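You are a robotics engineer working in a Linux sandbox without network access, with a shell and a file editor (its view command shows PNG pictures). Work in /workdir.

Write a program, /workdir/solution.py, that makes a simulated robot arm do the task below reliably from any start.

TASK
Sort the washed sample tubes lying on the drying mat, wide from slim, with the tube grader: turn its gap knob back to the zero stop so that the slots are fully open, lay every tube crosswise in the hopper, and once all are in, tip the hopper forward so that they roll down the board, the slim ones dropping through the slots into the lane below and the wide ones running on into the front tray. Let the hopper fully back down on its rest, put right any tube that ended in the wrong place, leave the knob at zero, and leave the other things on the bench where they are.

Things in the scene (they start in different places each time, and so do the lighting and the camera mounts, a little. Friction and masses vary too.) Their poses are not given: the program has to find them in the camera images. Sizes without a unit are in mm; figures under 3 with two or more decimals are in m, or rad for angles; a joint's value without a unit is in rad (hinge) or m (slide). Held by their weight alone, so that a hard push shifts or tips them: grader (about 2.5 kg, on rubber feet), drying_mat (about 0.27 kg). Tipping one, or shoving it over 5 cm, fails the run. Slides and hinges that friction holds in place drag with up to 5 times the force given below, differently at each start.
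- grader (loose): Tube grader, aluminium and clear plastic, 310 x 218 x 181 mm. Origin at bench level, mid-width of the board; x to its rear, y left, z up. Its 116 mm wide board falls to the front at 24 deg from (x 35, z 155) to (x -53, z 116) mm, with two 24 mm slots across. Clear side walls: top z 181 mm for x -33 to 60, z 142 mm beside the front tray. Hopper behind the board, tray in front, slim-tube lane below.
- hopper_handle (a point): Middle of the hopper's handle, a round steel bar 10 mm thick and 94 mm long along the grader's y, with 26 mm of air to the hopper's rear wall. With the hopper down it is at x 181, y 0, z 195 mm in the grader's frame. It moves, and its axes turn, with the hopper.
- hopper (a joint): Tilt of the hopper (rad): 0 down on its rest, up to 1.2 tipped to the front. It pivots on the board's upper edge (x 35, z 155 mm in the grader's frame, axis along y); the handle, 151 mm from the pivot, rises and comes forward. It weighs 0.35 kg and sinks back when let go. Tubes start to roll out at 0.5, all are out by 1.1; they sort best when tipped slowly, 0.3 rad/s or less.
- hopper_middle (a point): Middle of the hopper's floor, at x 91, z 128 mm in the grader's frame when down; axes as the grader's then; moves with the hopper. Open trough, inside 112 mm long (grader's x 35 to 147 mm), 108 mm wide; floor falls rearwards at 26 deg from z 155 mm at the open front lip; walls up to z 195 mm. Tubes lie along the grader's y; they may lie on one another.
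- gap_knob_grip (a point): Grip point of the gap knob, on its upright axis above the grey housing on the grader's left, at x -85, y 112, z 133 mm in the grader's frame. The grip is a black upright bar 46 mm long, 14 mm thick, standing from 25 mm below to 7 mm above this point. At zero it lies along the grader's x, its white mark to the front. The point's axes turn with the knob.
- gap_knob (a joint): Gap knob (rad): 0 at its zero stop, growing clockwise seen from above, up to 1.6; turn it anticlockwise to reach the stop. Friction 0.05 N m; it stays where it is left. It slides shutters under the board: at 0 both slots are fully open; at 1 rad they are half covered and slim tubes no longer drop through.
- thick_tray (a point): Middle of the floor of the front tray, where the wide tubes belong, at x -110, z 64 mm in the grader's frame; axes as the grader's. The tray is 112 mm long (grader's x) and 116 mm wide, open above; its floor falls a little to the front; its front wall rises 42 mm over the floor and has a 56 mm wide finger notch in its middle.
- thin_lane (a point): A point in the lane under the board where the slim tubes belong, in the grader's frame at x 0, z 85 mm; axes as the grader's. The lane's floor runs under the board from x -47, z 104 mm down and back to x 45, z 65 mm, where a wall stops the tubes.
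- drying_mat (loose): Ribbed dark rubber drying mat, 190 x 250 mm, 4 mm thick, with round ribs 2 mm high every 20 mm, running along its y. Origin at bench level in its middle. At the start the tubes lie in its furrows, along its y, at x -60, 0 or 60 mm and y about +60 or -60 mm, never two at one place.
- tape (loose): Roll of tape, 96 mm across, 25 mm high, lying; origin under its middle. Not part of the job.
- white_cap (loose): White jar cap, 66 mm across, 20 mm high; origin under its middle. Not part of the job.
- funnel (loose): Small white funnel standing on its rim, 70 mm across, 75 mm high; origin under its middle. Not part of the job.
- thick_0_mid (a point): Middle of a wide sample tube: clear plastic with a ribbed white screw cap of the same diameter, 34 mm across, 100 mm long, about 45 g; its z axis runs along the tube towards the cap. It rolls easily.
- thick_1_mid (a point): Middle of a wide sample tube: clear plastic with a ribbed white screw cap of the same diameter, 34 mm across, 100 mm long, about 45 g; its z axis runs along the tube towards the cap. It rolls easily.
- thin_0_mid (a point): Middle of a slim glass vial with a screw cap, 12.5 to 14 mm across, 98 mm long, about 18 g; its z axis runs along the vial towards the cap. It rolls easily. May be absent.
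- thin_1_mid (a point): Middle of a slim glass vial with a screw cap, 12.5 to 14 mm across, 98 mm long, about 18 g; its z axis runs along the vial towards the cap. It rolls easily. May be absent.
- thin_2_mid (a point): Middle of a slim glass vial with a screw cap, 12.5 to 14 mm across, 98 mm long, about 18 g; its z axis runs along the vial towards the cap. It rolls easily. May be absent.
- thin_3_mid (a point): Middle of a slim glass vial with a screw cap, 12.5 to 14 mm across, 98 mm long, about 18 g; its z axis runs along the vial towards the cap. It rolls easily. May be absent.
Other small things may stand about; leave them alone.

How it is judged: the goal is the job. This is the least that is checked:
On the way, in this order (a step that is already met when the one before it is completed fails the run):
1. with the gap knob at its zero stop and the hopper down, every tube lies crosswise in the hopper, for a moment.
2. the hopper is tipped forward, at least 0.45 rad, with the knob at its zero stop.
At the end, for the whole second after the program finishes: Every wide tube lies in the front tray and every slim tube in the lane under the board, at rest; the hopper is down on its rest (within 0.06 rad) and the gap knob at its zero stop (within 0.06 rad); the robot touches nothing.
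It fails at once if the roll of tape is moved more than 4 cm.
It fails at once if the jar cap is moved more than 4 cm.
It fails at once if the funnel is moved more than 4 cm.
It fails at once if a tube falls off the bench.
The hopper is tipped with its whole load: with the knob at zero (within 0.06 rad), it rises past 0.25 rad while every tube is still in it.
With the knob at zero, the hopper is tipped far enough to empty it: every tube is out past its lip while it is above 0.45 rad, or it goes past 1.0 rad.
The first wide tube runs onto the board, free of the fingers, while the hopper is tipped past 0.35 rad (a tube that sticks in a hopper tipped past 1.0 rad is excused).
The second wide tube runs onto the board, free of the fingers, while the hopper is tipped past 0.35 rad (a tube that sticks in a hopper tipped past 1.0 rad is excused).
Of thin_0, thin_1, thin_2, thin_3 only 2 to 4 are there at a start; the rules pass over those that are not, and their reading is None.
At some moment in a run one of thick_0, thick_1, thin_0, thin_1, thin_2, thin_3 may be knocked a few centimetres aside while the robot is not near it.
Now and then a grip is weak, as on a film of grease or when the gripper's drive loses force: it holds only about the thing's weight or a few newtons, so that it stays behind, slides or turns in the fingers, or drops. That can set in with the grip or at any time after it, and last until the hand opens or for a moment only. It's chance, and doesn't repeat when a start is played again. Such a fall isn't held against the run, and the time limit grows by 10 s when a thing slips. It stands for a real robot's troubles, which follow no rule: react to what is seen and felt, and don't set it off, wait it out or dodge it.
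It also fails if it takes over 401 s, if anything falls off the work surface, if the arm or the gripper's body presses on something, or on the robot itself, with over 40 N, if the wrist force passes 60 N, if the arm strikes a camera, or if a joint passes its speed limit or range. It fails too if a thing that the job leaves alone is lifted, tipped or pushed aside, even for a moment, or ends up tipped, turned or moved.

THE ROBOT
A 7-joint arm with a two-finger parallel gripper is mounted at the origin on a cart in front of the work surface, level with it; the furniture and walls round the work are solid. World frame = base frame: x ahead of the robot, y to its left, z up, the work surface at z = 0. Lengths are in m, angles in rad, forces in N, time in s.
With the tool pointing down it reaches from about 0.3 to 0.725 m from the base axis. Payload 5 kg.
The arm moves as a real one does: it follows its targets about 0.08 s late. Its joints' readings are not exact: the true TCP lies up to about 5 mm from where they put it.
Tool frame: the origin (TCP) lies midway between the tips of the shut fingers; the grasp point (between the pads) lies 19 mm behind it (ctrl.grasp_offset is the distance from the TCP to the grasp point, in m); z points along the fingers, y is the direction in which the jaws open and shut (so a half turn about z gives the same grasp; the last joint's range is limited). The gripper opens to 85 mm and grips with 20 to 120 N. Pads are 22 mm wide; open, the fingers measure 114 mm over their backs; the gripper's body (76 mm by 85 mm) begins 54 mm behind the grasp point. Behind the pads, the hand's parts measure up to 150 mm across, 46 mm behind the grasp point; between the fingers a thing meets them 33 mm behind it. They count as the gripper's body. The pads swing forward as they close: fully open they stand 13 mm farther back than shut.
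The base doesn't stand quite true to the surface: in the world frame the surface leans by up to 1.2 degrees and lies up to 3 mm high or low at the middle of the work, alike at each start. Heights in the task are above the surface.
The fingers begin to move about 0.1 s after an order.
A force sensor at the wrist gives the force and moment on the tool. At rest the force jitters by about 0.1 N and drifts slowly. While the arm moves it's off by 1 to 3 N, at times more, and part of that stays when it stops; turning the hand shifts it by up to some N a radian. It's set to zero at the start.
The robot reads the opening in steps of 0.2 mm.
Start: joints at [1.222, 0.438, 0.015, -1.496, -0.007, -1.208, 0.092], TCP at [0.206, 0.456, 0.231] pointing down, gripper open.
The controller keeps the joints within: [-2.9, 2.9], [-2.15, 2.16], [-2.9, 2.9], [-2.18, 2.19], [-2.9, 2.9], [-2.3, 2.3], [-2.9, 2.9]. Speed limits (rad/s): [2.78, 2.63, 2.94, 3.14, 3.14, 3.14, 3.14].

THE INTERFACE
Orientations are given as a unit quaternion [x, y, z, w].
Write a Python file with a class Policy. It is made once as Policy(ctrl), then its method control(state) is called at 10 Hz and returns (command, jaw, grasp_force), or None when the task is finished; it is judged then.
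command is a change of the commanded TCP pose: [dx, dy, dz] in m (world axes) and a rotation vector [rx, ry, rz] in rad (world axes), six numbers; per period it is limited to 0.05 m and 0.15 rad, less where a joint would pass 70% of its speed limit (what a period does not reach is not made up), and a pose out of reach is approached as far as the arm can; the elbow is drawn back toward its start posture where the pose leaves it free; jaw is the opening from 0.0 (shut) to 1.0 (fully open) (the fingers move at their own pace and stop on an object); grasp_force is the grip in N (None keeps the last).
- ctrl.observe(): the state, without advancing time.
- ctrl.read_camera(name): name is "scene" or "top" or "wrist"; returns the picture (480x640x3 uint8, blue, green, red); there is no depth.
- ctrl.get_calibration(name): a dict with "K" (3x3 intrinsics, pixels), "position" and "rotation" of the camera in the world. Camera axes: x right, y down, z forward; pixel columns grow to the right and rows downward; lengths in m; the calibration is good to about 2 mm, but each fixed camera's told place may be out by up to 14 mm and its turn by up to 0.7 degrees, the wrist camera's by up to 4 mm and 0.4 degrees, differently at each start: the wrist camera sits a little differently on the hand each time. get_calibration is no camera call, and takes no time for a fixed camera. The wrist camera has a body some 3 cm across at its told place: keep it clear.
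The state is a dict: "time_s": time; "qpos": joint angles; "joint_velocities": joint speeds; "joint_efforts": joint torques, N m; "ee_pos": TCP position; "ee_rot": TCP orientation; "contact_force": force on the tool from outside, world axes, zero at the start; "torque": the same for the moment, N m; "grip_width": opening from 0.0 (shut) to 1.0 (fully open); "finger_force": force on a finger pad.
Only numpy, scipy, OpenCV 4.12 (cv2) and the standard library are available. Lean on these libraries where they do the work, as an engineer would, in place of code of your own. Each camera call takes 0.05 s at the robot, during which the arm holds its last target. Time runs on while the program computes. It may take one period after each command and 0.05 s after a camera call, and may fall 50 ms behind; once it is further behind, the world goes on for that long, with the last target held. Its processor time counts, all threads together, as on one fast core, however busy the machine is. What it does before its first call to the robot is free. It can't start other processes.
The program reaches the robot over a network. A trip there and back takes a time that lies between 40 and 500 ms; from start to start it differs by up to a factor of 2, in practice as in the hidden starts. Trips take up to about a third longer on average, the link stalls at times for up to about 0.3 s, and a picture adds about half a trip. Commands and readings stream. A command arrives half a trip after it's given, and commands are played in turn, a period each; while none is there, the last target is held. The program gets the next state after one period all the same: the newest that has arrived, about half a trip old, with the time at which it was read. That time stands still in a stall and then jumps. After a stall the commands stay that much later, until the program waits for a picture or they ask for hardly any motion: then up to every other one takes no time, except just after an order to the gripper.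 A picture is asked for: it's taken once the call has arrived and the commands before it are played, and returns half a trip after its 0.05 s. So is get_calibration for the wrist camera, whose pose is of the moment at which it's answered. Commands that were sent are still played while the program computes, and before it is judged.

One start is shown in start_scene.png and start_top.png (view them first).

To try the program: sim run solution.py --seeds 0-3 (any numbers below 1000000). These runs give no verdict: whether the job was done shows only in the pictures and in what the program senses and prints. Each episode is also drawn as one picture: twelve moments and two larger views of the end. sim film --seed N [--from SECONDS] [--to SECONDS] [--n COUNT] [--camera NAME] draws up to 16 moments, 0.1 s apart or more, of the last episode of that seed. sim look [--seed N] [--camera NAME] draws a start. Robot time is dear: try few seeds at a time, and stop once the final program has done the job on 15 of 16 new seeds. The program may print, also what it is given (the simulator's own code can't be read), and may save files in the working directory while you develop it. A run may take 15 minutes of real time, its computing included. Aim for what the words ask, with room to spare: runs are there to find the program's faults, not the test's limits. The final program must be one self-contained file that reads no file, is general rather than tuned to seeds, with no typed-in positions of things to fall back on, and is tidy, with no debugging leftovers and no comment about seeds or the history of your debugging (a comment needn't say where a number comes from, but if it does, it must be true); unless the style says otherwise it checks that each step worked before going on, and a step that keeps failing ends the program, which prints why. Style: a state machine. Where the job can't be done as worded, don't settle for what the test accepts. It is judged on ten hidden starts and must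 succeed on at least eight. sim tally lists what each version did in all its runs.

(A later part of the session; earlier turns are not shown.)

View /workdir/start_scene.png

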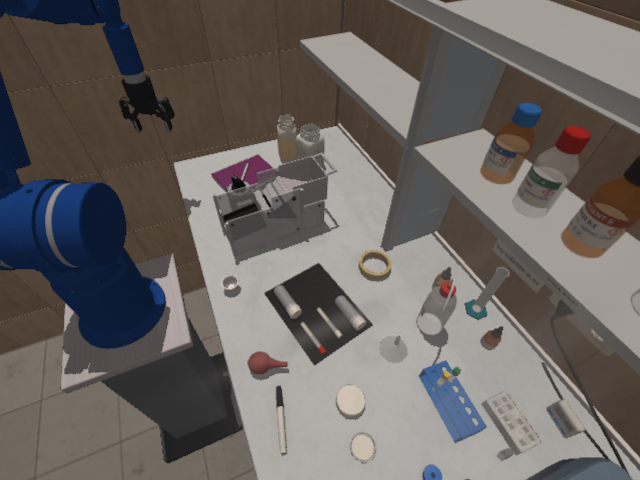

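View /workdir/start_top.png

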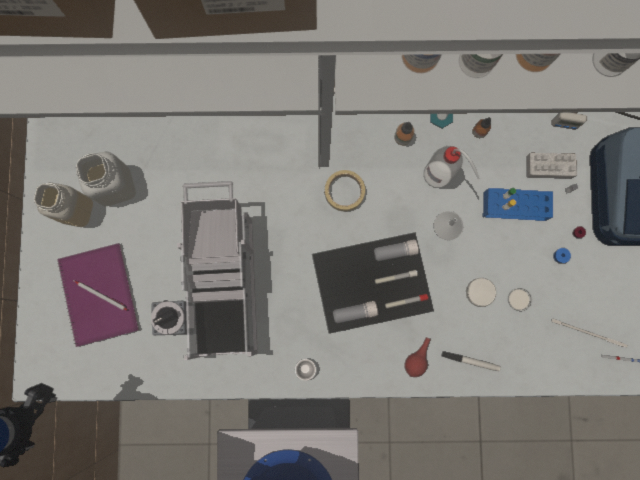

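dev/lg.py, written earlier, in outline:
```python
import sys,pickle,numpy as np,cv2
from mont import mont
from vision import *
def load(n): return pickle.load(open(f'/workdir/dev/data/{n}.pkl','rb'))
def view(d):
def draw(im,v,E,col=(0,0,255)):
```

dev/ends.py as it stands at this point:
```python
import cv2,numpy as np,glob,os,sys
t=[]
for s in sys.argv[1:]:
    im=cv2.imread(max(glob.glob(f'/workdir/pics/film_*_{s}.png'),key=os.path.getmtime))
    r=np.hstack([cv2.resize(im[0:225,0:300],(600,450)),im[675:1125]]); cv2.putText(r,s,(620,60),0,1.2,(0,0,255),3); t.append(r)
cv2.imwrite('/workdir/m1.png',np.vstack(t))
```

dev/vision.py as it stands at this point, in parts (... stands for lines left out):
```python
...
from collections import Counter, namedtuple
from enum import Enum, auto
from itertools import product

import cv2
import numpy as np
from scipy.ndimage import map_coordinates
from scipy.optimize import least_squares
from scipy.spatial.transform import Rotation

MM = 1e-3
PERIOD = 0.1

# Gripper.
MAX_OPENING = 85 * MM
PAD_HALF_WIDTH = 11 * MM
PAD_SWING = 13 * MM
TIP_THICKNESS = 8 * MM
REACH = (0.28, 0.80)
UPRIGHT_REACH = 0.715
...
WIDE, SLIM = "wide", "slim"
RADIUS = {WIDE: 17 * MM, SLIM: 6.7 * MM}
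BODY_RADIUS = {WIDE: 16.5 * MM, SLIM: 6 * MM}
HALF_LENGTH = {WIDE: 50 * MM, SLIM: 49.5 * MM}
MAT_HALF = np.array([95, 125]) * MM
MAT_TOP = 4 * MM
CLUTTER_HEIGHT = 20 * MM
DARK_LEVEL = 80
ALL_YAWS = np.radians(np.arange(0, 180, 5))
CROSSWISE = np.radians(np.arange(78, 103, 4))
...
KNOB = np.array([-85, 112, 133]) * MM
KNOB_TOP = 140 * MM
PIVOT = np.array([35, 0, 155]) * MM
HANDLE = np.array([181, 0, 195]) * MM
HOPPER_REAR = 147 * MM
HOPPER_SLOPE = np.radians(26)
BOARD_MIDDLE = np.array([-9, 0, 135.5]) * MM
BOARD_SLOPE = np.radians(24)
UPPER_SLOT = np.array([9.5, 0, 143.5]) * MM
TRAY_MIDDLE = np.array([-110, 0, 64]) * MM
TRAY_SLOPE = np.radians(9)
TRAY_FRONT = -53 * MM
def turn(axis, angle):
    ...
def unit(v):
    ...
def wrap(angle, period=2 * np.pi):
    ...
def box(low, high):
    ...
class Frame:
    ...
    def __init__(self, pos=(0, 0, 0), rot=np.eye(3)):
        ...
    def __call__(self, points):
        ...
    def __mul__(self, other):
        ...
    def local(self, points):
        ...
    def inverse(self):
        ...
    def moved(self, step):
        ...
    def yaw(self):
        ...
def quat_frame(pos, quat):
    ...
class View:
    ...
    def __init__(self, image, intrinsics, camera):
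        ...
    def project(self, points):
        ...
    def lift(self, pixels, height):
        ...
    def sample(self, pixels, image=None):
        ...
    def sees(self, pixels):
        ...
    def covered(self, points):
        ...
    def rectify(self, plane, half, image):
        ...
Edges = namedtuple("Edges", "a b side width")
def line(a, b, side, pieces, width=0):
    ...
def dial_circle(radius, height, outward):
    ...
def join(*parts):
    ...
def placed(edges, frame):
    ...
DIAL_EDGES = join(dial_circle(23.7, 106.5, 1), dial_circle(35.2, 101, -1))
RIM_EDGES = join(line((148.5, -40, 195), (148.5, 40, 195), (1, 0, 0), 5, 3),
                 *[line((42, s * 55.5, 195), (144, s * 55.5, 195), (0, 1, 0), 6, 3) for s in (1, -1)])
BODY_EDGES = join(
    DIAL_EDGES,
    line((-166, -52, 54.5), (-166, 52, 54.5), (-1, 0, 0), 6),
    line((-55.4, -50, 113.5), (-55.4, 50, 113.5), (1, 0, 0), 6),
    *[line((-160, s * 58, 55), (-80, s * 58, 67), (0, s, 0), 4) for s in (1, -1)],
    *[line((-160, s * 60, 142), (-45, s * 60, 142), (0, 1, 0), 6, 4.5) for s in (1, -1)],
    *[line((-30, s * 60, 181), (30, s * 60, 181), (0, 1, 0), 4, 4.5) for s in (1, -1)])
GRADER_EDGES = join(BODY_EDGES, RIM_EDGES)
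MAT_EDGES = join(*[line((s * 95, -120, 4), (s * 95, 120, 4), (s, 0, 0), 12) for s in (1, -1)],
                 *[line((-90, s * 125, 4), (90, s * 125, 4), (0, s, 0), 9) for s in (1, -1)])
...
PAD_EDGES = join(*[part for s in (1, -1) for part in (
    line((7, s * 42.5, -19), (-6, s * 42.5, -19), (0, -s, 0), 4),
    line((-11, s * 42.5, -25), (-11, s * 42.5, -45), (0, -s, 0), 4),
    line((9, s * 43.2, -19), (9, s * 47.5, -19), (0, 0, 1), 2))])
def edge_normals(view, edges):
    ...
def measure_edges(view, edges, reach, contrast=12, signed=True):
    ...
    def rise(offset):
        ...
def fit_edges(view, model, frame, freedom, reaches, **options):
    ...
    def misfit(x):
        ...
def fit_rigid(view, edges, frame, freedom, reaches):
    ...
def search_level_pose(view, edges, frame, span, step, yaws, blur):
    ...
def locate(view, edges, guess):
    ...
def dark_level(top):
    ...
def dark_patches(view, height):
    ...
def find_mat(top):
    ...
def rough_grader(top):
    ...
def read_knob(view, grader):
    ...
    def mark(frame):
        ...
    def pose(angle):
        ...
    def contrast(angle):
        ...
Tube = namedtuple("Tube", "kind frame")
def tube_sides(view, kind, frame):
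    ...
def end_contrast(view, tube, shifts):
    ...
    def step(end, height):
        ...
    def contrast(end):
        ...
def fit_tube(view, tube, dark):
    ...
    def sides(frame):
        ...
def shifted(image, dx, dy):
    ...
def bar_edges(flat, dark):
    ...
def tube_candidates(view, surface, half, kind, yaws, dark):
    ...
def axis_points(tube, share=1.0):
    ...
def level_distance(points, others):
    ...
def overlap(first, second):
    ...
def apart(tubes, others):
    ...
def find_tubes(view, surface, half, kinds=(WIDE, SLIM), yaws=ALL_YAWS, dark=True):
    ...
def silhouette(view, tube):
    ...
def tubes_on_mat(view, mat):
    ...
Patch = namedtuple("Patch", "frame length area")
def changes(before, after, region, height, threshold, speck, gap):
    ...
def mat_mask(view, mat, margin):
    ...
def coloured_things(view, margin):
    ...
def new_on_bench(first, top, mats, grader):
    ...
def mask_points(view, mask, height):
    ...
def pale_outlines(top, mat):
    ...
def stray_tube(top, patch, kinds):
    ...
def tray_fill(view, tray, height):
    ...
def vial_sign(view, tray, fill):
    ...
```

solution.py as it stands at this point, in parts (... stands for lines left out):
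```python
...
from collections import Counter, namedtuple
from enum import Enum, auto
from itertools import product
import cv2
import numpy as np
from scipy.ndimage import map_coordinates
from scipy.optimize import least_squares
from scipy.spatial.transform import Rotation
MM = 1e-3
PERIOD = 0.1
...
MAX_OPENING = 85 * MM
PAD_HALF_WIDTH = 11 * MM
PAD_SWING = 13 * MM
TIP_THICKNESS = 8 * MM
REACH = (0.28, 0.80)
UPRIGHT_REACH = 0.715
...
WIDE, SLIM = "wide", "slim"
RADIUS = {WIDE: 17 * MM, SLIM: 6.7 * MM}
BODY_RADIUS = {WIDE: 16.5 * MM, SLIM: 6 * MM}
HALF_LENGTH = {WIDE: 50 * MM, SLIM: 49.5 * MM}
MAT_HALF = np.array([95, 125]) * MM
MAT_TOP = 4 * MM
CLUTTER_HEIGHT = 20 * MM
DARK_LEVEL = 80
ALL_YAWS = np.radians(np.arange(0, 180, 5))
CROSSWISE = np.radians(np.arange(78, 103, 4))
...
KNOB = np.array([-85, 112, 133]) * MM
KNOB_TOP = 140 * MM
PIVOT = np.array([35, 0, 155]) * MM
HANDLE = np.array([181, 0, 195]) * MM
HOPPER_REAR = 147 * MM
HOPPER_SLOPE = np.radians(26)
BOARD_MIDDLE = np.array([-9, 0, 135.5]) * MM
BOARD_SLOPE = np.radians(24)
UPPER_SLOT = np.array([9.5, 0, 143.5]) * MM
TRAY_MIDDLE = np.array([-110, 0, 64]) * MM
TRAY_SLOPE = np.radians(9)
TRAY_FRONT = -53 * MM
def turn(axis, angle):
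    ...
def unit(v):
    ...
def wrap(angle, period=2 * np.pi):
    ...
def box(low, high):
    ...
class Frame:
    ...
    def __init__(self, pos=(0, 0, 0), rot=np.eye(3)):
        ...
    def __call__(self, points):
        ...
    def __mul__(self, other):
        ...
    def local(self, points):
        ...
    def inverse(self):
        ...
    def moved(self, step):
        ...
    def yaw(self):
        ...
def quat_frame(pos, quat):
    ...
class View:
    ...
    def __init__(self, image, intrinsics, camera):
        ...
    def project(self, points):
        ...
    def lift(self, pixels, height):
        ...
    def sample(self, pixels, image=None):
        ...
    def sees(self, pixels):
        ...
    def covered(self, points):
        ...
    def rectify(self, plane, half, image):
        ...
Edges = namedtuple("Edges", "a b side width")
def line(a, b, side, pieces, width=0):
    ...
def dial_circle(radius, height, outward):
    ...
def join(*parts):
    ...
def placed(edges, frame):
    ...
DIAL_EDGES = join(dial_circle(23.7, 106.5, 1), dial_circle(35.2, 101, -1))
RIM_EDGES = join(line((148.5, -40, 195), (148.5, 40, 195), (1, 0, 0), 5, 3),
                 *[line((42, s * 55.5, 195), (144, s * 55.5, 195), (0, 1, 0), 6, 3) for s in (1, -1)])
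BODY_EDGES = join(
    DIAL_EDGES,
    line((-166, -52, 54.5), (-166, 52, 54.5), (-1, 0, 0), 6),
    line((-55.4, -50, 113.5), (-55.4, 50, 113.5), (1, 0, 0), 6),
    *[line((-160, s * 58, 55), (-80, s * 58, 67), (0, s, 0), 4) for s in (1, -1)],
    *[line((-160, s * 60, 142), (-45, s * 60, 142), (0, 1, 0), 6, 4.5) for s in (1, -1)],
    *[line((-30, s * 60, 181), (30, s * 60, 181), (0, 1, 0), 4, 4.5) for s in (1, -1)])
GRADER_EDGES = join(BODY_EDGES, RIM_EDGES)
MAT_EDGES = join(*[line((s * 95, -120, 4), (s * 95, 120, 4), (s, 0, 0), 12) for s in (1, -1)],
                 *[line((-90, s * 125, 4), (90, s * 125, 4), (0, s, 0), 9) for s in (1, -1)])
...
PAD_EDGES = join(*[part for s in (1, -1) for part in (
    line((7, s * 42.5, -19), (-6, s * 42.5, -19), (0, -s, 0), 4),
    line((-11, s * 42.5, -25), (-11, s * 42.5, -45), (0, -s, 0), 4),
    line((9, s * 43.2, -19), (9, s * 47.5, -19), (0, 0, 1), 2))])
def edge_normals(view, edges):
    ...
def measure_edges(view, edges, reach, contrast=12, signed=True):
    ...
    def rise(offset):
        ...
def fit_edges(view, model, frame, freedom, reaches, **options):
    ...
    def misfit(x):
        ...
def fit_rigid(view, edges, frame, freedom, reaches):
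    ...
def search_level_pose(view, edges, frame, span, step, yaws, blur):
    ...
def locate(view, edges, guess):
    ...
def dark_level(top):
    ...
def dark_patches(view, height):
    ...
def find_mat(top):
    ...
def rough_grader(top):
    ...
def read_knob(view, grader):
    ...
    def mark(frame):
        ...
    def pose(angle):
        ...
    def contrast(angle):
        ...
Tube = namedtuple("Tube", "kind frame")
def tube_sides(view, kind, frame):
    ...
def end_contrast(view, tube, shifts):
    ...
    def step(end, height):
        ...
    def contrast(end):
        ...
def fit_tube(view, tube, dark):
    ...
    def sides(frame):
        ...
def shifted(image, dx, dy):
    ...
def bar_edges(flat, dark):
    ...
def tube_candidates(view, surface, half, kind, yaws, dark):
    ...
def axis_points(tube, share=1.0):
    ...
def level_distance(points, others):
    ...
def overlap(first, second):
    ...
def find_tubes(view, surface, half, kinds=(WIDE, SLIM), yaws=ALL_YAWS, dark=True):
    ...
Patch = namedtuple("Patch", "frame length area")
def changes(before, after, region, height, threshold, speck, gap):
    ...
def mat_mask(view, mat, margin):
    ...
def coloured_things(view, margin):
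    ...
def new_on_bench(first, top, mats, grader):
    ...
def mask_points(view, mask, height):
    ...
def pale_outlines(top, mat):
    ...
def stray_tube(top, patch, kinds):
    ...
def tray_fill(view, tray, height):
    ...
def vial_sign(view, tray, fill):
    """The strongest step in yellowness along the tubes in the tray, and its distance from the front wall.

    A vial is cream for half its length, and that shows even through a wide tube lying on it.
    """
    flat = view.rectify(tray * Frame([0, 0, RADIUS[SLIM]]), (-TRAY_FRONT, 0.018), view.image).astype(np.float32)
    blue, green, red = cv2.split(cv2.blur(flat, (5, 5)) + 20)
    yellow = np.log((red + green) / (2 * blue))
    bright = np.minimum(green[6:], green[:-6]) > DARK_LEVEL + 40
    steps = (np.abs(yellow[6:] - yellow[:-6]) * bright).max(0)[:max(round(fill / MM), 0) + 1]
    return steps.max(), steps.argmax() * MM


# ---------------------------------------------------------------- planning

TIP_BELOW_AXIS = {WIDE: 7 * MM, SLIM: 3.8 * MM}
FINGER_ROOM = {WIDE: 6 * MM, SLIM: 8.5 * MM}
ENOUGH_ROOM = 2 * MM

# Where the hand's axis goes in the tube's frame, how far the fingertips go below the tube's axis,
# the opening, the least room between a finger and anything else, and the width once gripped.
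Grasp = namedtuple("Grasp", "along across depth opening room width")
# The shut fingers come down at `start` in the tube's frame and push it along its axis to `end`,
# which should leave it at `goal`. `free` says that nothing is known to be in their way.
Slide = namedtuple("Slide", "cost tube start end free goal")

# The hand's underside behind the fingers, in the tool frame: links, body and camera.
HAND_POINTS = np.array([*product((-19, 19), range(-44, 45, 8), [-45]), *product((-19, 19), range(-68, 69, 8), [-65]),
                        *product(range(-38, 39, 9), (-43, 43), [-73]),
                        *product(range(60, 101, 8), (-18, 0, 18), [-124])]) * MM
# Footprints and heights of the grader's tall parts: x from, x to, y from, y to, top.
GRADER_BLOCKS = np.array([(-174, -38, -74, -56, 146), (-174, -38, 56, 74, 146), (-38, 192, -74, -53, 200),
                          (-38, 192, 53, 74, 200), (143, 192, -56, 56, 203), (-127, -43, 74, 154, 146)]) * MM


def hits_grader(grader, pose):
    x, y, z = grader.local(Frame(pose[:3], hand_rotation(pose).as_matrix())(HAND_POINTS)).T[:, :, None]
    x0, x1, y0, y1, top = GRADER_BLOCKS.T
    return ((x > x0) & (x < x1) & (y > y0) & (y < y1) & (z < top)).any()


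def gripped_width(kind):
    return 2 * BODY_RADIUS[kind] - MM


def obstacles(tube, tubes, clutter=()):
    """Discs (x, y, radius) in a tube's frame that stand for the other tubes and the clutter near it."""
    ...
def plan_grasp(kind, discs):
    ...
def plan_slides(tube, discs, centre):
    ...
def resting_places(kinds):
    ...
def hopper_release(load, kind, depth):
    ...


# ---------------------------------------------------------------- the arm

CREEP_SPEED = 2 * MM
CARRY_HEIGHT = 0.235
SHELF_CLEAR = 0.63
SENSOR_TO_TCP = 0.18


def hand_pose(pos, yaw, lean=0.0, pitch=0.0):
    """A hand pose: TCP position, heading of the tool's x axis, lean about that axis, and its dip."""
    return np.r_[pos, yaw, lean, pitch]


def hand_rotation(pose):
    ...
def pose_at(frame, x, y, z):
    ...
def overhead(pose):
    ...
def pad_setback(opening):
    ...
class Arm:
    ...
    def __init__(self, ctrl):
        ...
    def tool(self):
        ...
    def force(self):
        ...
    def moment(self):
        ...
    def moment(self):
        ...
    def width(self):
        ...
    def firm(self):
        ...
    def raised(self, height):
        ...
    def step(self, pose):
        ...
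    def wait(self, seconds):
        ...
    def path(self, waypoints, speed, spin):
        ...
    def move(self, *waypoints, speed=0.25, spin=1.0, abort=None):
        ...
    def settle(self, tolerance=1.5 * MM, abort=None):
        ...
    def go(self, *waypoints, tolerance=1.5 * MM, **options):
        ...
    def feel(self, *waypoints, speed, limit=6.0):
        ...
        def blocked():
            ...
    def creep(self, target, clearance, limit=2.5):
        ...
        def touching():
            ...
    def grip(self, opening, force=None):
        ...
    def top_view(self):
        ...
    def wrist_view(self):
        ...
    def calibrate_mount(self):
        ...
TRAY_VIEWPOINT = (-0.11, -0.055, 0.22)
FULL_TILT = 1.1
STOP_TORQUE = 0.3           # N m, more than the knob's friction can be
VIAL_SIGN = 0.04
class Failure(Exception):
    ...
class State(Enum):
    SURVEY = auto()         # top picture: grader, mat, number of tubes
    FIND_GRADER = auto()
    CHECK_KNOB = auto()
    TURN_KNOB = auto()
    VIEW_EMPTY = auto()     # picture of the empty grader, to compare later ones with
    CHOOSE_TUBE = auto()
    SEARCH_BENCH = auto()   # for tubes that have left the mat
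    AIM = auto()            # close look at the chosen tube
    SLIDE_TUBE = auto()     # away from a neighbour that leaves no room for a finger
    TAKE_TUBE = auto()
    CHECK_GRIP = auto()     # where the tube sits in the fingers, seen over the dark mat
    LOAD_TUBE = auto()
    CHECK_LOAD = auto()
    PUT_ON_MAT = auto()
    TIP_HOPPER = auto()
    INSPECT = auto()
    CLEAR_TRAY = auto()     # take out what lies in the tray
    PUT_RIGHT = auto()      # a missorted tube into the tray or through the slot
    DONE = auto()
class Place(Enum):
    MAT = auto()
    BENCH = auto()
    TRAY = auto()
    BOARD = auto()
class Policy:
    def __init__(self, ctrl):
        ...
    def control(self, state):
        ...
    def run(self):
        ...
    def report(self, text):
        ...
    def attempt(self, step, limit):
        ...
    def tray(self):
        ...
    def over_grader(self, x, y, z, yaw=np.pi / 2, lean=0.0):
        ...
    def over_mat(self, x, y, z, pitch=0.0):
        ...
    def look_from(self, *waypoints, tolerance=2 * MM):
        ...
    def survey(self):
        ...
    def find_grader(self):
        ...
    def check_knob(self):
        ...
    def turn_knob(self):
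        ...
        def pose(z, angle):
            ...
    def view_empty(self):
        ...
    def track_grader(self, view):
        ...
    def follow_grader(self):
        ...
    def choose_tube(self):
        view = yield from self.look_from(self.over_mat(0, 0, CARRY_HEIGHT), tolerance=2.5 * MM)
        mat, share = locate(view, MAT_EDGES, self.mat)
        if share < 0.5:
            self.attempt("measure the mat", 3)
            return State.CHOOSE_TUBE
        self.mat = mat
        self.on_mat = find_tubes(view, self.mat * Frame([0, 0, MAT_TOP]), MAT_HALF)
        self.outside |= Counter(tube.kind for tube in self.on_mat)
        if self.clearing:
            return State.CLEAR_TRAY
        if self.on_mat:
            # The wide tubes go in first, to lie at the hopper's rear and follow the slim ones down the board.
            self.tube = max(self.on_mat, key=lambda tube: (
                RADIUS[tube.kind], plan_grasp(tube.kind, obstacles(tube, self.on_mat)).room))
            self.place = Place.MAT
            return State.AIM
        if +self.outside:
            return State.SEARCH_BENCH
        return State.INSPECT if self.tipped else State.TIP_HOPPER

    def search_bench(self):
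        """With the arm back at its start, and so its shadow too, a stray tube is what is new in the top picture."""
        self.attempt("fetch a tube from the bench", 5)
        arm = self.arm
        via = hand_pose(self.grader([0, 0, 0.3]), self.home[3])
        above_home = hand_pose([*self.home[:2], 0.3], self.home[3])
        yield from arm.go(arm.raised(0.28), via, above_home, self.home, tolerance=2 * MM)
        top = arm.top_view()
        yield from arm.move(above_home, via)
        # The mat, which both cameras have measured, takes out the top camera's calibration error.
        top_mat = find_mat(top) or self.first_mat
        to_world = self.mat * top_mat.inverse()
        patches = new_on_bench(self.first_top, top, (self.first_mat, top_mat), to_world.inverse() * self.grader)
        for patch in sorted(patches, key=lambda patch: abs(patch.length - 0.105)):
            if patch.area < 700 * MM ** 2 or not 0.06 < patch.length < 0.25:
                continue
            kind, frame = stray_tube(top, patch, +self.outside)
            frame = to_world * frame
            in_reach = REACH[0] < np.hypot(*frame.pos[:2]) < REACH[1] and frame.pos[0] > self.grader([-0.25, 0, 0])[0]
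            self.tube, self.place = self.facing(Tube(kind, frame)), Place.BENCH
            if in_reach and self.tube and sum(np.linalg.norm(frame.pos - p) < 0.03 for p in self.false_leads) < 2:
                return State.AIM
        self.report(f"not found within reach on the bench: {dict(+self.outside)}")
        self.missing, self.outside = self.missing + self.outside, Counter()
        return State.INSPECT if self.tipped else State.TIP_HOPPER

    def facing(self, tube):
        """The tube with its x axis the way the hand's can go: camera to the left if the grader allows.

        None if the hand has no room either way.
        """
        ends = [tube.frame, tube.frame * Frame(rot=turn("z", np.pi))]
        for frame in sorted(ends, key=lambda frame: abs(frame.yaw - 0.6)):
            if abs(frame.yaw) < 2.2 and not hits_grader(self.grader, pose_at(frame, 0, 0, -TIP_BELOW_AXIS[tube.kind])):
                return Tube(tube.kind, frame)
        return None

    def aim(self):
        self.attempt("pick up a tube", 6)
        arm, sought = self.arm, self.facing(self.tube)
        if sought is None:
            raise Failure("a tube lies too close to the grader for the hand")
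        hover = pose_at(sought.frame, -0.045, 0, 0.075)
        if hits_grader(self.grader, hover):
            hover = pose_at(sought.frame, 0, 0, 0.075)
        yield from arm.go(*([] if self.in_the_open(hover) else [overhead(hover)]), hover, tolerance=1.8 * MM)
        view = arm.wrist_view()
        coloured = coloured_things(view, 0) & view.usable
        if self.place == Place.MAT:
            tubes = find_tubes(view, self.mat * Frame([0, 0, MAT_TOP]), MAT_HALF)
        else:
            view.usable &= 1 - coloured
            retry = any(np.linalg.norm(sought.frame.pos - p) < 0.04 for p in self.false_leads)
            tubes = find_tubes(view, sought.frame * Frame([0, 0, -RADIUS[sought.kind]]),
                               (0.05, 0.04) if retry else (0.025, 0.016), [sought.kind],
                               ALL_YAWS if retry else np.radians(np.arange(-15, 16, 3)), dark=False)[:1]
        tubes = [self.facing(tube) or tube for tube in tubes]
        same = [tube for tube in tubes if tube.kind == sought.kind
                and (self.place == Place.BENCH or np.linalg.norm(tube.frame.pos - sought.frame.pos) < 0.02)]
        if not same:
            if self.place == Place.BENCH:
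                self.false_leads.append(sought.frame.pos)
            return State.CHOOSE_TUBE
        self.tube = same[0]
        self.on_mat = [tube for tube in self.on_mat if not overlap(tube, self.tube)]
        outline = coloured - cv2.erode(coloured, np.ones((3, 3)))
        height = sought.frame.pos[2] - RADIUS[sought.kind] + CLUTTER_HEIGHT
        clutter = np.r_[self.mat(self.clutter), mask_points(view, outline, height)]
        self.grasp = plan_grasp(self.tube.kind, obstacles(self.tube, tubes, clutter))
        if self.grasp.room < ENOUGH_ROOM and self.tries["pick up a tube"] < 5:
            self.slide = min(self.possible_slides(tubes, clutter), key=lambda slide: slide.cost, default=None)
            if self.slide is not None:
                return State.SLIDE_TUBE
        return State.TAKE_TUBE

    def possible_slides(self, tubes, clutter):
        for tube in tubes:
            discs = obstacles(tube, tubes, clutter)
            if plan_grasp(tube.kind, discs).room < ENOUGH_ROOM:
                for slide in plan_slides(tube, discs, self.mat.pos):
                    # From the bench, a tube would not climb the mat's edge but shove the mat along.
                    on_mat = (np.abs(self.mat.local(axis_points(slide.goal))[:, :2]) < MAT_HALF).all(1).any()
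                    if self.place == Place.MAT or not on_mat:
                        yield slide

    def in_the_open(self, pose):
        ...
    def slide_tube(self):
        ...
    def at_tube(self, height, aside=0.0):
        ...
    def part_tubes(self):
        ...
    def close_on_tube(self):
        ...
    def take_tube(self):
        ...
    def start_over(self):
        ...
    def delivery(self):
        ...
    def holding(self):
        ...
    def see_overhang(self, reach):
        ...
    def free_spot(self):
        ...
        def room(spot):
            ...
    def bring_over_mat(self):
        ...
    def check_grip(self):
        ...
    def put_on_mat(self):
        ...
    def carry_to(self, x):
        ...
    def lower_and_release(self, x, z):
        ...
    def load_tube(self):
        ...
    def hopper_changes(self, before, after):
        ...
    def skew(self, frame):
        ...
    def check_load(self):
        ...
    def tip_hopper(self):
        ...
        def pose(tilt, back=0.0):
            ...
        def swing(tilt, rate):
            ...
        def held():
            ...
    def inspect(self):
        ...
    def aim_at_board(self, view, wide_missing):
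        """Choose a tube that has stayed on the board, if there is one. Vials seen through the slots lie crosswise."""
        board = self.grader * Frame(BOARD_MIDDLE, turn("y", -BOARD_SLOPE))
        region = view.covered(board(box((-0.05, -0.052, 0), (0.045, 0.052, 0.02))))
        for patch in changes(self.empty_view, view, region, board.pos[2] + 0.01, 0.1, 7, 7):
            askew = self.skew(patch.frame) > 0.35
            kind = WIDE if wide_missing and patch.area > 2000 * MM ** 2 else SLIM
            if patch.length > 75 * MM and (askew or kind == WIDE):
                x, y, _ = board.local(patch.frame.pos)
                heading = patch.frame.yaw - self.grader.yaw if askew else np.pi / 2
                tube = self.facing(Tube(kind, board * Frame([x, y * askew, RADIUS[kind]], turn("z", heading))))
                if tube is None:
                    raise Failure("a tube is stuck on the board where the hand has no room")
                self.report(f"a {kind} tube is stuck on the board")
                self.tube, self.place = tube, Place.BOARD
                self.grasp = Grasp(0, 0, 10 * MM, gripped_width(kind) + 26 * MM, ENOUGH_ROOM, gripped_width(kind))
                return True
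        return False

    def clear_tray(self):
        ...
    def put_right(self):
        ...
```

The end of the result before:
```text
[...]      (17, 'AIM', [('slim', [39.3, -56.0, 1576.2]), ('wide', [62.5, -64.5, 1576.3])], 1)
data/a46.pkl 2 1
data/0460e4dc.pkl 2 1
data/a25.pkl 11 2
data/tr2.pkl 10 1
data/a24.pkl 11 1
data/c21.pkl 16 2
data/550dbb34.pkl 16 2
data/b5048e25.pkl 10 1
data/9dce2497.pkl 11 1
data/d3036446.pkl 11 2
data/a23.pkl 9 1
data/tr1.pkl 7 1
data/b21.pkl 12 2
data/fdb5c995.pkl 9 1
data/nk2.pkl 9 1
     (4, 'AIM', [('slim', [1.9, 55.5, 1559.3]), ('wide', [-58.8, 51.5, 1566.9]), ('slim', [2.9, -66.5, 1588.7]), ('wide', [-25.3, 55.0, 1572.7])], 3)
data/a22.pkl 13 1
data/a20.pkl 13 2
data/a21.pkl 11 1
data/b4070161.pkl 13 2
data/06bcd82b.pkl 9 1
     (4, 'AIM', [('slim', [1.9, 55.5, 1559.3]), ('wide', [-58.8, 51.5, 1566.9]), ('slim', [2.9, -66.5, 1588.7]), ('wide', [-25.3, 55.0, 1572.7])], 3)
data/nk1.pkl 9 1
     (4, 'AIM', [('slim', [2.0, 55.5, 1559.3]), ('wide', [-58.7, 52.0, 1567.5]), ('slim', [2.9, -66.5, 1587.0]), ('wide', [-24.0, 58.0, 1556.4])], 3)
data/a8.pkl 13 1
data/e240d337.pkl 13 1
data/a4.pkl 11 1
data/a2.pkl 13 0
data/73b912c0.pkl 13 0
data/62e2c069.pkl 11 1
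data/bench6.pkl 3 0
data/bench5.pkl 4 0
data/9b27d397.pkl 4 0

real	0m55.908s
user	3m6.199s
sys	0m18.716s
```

```bash
cd /workdir/dev; grep -c tubes_on_mat vision.py policy.py; python3 - <<'E'
p=open('policy.py').read()
def rep(a,b):
    global p
    assert p.count(a)==1,(p.count(a),a)
    p=p.replace(a,b)
rep('''def hits_grader(grader, pose):
    x, y, z = grader.local(Frame(pose[:3], hand_rotation(pose).as_matrix())(HAND_POINTS)).T[:, :, None]
''','''def hand_points(pose):
    return Frame(pose[:3], hand_rotation(pose).as_matrix())(HAND_POINTS)


def hits_grader(grader, pose):
    x, y, z = grader.local(hand_points(pose)).T[:, :, None]
''')
rep('''def gripped_width(kind):''','''def crowding(clutter, pose):
    """How much clutter lies under the hand. A tall thing's close outlines count for far more than a shadow's edge."""
    under = KDTree(hand_points(pose)[:, :2]).query(clutter[:, :2], distance_upper_bound=12 * MM)[0]
    return np.isfinite(under).sum() / 50


def gripped_width(kind):''')
rep('''        self.on_mat = find_tubes(view, self.mat * Frame([0, 0, MAT_TOP]), MAT_HALF)
''','''        self.on_mat = tubes_on_mat(view, self.mat)
''')
old=p[p.index('    def facing(self, tube):'):p.index("        view = arm.wrist_view()\n        coloured =")]
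new='''    def facing(self, tube, place):
        """The tube with its x axis the way the hand's can go: camera to the left, if nothing is in its way there.

        None if the hand has no room either way.
        """
        bearing, options = np.arctan2(tube.frame.pos[1], tube.frame.pos[0]), []
        for frame in (tube.frame, tube.frame * Frame(rot=turn("z", np.pi))):
            pose = pose_at(frame, 0, 0, -TIP_BELOW_AXIS[tube.kind])
            if abs(frame.yaw - bearing) < WRIST_TURN and not hits_grader(self.grader, pose):
                options.append((abs(frame.yaw - 0.6) + self.crowding(pose, place), Tube(tube.kind, frame)))
        return min(options, key=lambda option: option[0], default=(0, None))[1]

    def crowding(self, pose, place):
        return crowding(self.mat(self.clutter), pose) if place == Place.BENCH else 0

    def hover_over(self, tube):
        """Where to look at a tube from: with the camera right over it, unless the hand would then meet something."""
        return min((pose_at(tube.frame, x, 0, 0.075) for x in (-0.045, -0.02, 0)),
                   key=lambda pose: (hits_grader(self.grader, pose), round(self.crowding(pose, self.place))))

    def come_down(self, hover):
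        """Go to a hovering pose by way of carrying height; False if something was in the way."""
        arm = self.arm
        if self.in_the_open(hover) and arm.pose[2] > CARRY_HEIGHT - 0.02:
            yield from arm.go(hover, tolerance=1.8 * MM)
        elif self.place == Place.MAT:
            yield from arm.go(overhead(arm.pose), overhead(hover), hover, tolerance=1.8 * MM)
        else:
            yield from arm.go(overhead(arm.pose), overhead(hover), tolerance=3 * MM)
            return (yield from arm.feel(hover, speed=0.07, limit=8))
        return True

    def aim(self):
        self.attempt("pick up a tube", 6)
        arm, sought = self.arm, self.facing(self.tube, self.place)
        if sought is None:
            raise Failure("a tube lies too close to the grader for the hand")
        if not (yield from self.come_down(self.hover_over(sought))):
            self.report("something stands in the hand's way")
            self.false_leads.append(sought.frame.pos)
            return State.CHOOSE_TUBE
'''
p=p.replace(old,new)
rep('''            tubes = find_tubes(view, self.mat * Frame([0, 0, MAT_TOP]), MAT_HALF)
''','''            tubes = tubes_on_mat(view, self.mat)
            tubes += apart(self.on_mat, tubes)
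''')
rep("tubes = [self.facing(tube) or tube for tube in tubes]","tubes = [self.facing(tube, self.place) or tube for tube in tubes]")
rep("self.on_mat = [tube for tube in self.on_mat if not overlap(tube, self.tube)]","self.on_mat = apart(self.on_mat, [self.tube])")
rep('''        if self.grasp.room < ENOUGH_ROOM and self.tries["pick up a tube"] < 5:
            self.slide = min(self.possible_slides(tubes, clutter), key=lambda slide: slide.cost, default=None)
            if self.slide is not None:
                return State.SLIDE_TUBE
        return State.TAKE_TUBE
''','''        self.slide = None
        if self.grasp.room < ENOUGH_ROOM and self.tries["pick up a tube"] < 5:
            self.slide = min(self.possible_slides(tubes, clutter), key=lambda slide: slide.cost, default=None)
        # A large turn is made up high, where the hand sweeps over everything.
        target = self.slide.tube if self.slide else self.tube
        if abs(target.frame.yaw - arm.pose[3]) > 0.8 and not (yield from self.come_down(self.hover_over(target))):
            return State.CHOOSE_TUBE
        return State.SLIDE_TUBE if self.slide else State.TAKE_TUBE
''')
rep('''                    if self.place == Place.MAT or not on_mat:
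                        yield slide
''','''                    if self.place == Place.MAT or not on_mat:
                        crowded = self.crowding(pose_at(tube.frame, *slide.start, 0), self.place)
                        yield slide._replace(cost=slide.cost + 0.03 * crowded)
''')
rep("self.tube, self.place = self.facing(Tube(kind, frame)), Place.BENCH","self.tube, self.place = self.facing(Tube(kind, frame), Place.BENCH), Place.BENCH")
rep('''                tube = self.facing(Tube(kind, board * Frame([x, y * askew, RADIUS[kind]], turn("z", heading))))
''','''                frame = board * Frame([x, y * askew, RADIUS[kind]], turn("z", heading))
                tube = self.facing(Tube(kind, frame), Place.BOARD)
''')
rep("SENSOR_TO_TCP = 0.18\n","SENSOR_TO_TCP = 0.18\nWRIST_TURN = 2.65           # how far the hand can head away from the arm's own bearing\n")
open('policy.py','w').write(p)
v=open('vision.py').read()
v=v.replace("from scipy.spatial.transform","from scipy.spatial import KDTree\nfrom scipy.spatial.transform")
open('vision.py','w').write(v)
E
cat vision.py policy.py > full.py; awk 'length>120 {print NR": "$0}' full.py
cat > t54.py <<'E'
from lg import *
import full as F,time
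L=load('4a896121')
# joint 7 against heading
T=np.array([r[1:] for r in L['trace']]);yaw=T[:,7];q=T[:,-7:];b=np.arctan2(T[:,2],T[:,1])
for t in (0,30,100,143.8,145.1,150): i=np.argmin(abs(T[:,0]-t));print(t,'yaw-bearing %.2f q7 %.2f'%(yaw[i]-b[i],q[i,6]))
top=view(L['views'][0]);m0=find_mat(top);d=L['views'][27];mat=Frame(*d['mat']);cl=mat(m0.local(pale_outlines(top,m0)))
v=view(d);tool=Frame(*d['tool']);g=tool*Frame([0.045,0,0.075]);s=Frame([*g.pos[:2],0.006],turn('z',2.1))
t=find_tubes(v,s,(0.04,0.04),[WIDE],np.radians(np.arange(-15,16,3)),False)[0];print(show(t.frame),len(cl))
for slid in (0,-0.02):
  for flip in (0,np.pi):
    f=t.frame*Frame([slid,0,0],turn('z',flip));t0=time.time()
    print(slid,'yaw %.2f rel %.2f'%(f.yaw,f.yaw-np.arctan2(f.pos[1],f.pos[0])),'grasp',F.crowding(cl,F.pose_at(f,0,0,-.007)),'hover',[F.crowding(cl,F.pose_at(f,x,0,.075)) for x in(-.045,-.02,0)],'slide',[F.crowding(cl,F.pose_at(f,x,0,0)) for x in(-.069,.069)],'%.3f'%(time.time()-t0))
E
python3 t54.py
```

```text
vision.py:1
policy.py:0
0 yaw-bearing -0.00 q7 0.09
30 yaw-bearing 1.22 q7 -1.09
100 yaw-bearing 1.18 q7 -1.06
143.8 yaw-bearing 2.51 q7 -2.37
145.1 yaw-bearing 2.50 q7 -2.36
150 yaw-bearing -0.63 q7 0.67
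[ 674.9 -259.6   23.  2095.     0.     0. ] 34508
0 yaw 2.09 rel 2.46 grasp 0.2 hover [np.float64(0.08), np.float64(0.2), np.float64(0.2)] slide [np.float64(0.72), np.float64(0.46)] 0.023
0 yaw -1.05 rel -0.68 grasp 0.96 hover [np.float64(0.0), np.float64(0.02), np.float64(0.96)] slide [np.float64(0.54), np.float64(5.28)] 0.022
-0.02 yaw 2.09 rel 2.48 grasp 0.2 hover [np.float64(0.3), np.float64(0.18), np.float64(0.2)] slide [np.float64(3.12), np.float64(0.0)] 0.023
-0.02 yaw -1.05 rel -0.66 grasp 2.7 hover [np.float64(0.0), np.float64(0.96), np.float64(2.7)] slide [np.float64(0.0), np.float64(7.3)] 0.023
```

```bash
cd /workdir/dev; cat >> t54.py <<'E'
im=d['image'].copy()
for u in v.project(cl[np.hypot(*(cl-t.frame.pos).T[:2])<.2]): cv2.circle(im,tuple(u.astype(int)),1,(0,0,255),-1)
hp=F.hand_points(F.pose_at(t.frame*Frame([-.02,0,0]),-.045,0,.075));print(hp[:,2].min());hp[:,2]=.02
for u in v.project(hp): cv2.circle(im,tuple(u.astype(int)),2,(0,160,0),-1)
cv2.imwrite('/workdir/m1.png',im)
E
python3 t54.py | tail -1
```

View /workdir/m1.png

```text
0.12949751322334813
```

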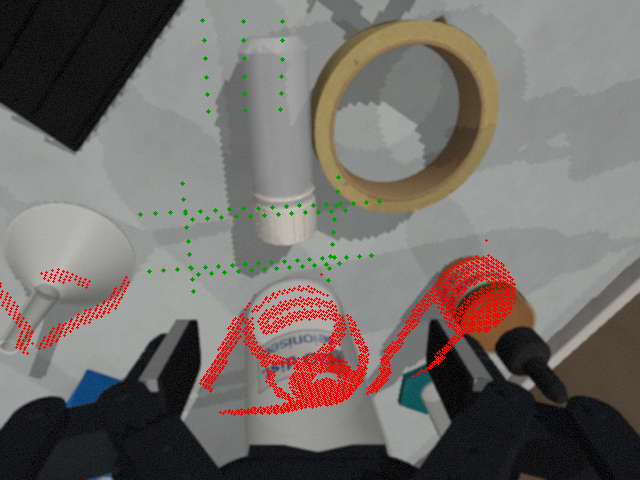

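```bash
cd /workdir/dev; python3 - <<'E'
p=open('policy.py').read()
a="*product(range(-38, 39, 9), (-43, 43), [-73]),"
assert a in p
p=p.replace(a,"*product(np.linspace(-38, 38, 9), np.linspace(-43, 43, 9), [-73]),")
p=p.replace("distance_upper_bound=12 * MM","distance_upper_bound=25 * MM").replace(".sum() / 50",".sum() / 100")
p=p.replace("How much clutter lies under the hand. A tall thing's close outlines count for far more than a shadow's edge.","How much clutter lies under the hand: about 1 for a shadow's edge, several for a thing's dense outlines.")
p=p.replace("round(self.crowding(pose, self.place))))","self.crowding(pose, self.place) // 0.5))")
open('policy.py','w').write(p)
E
cat vision.py policy.py > full.py; python3 t54.py | tail -6;  awk 'length>120 {print NR": "$0}' full.py; cat vision.py policy.py tail.py > run2.py; cd ..; sim run dev/run2.py --seeds 51-52 | tee dev/o_51m.txt; python3 dev/ends.py 51 52
```

View /workdir/m1.png

```text
[ 674.9 -259.6   23.  2095.     0.     0. ] 34508
0 yaw 2.09 rel 2.46 grasp 0.1 hover [np.float64(0.47), np.float64(0.1), np.float64(0.1)] slide [np.float64(2.25), np.float64(0.74)] 0.029
0 yaw -1.05 rel -0.68 grasp 1.63 hover [np.float64(0.16), np.float64(0.51), np.float64(1.63)] slide [np.float64(0.74), np.float64(4.23)] 0.030
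-0.02 yaw 2.09 rel 2.48 grasp 0.1 hover [np.float64(1.92), np.float64(0.32), np.float64(0.1)] slide [np.float64(3.35), np.float64(0.2)] 0.031
-0.02 yaw -1.05 rel -0.66 grasp 2.37 hover [np.float64(0.38), np.float64(1.63), np.float64(2.37)] slide [np.float64(0.2), np.float64(5.07)] 0.031
0.12949751322334813
seed 51: ran (177.07 s, 4.67 s of it while the program computed)
  peaks (forces smoothed over 0.04 s; joint_speed as a share of its limit): {'wrist_N': 21.3, 'joint_speed': 0.38}
  printed:
       0.1 s  2 wide and 2 slim tubes
      10.7 s  knob seen at 0.80 rad
      10.7 s  TURN_KNOB
    log 40239fb4
      23.0 s  knob seen at 0.02 rad, stop felt
     144.0 s  TIP_HOPPER
     168.9 s  INSPECT
     175.5 s  done: the tubes are sorted
    log 40239fb4
seed 52: ran (286.73 s, 6.73 s of it while the program computed)
  peaks (forces smoothed over 0.04 s; joint_speed as a share of its limit): {'wrist_N': 19.52, 'joint_speed': 0.38}
  printed:
       0.4 s  2 wide and 3 slim tubes
      11.7 s  knob seen at 0.83 rad
      11.7 s  TURN_KNOB
    log 4a896121
      24.6 s  knob seen at -0.01 rad, stop felt
     130.5 s  SEARCH_BENCH
     147.0 s  SLIDE_TUBE
     170.3 s  SEARCH_BENCH
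     202.7 s  PUT_ON_MAT
     252.8 s  TIP_HOPPER
     278.3 s  INSPECT
     285.0 s  done: the tubes are sorted
    log 4a896121
seed 51 drawn, picture: /workdir/pics/film_60_51.png
seed 52 drawn, picture: /workdir/pics/film_60_52.png
2 run
```

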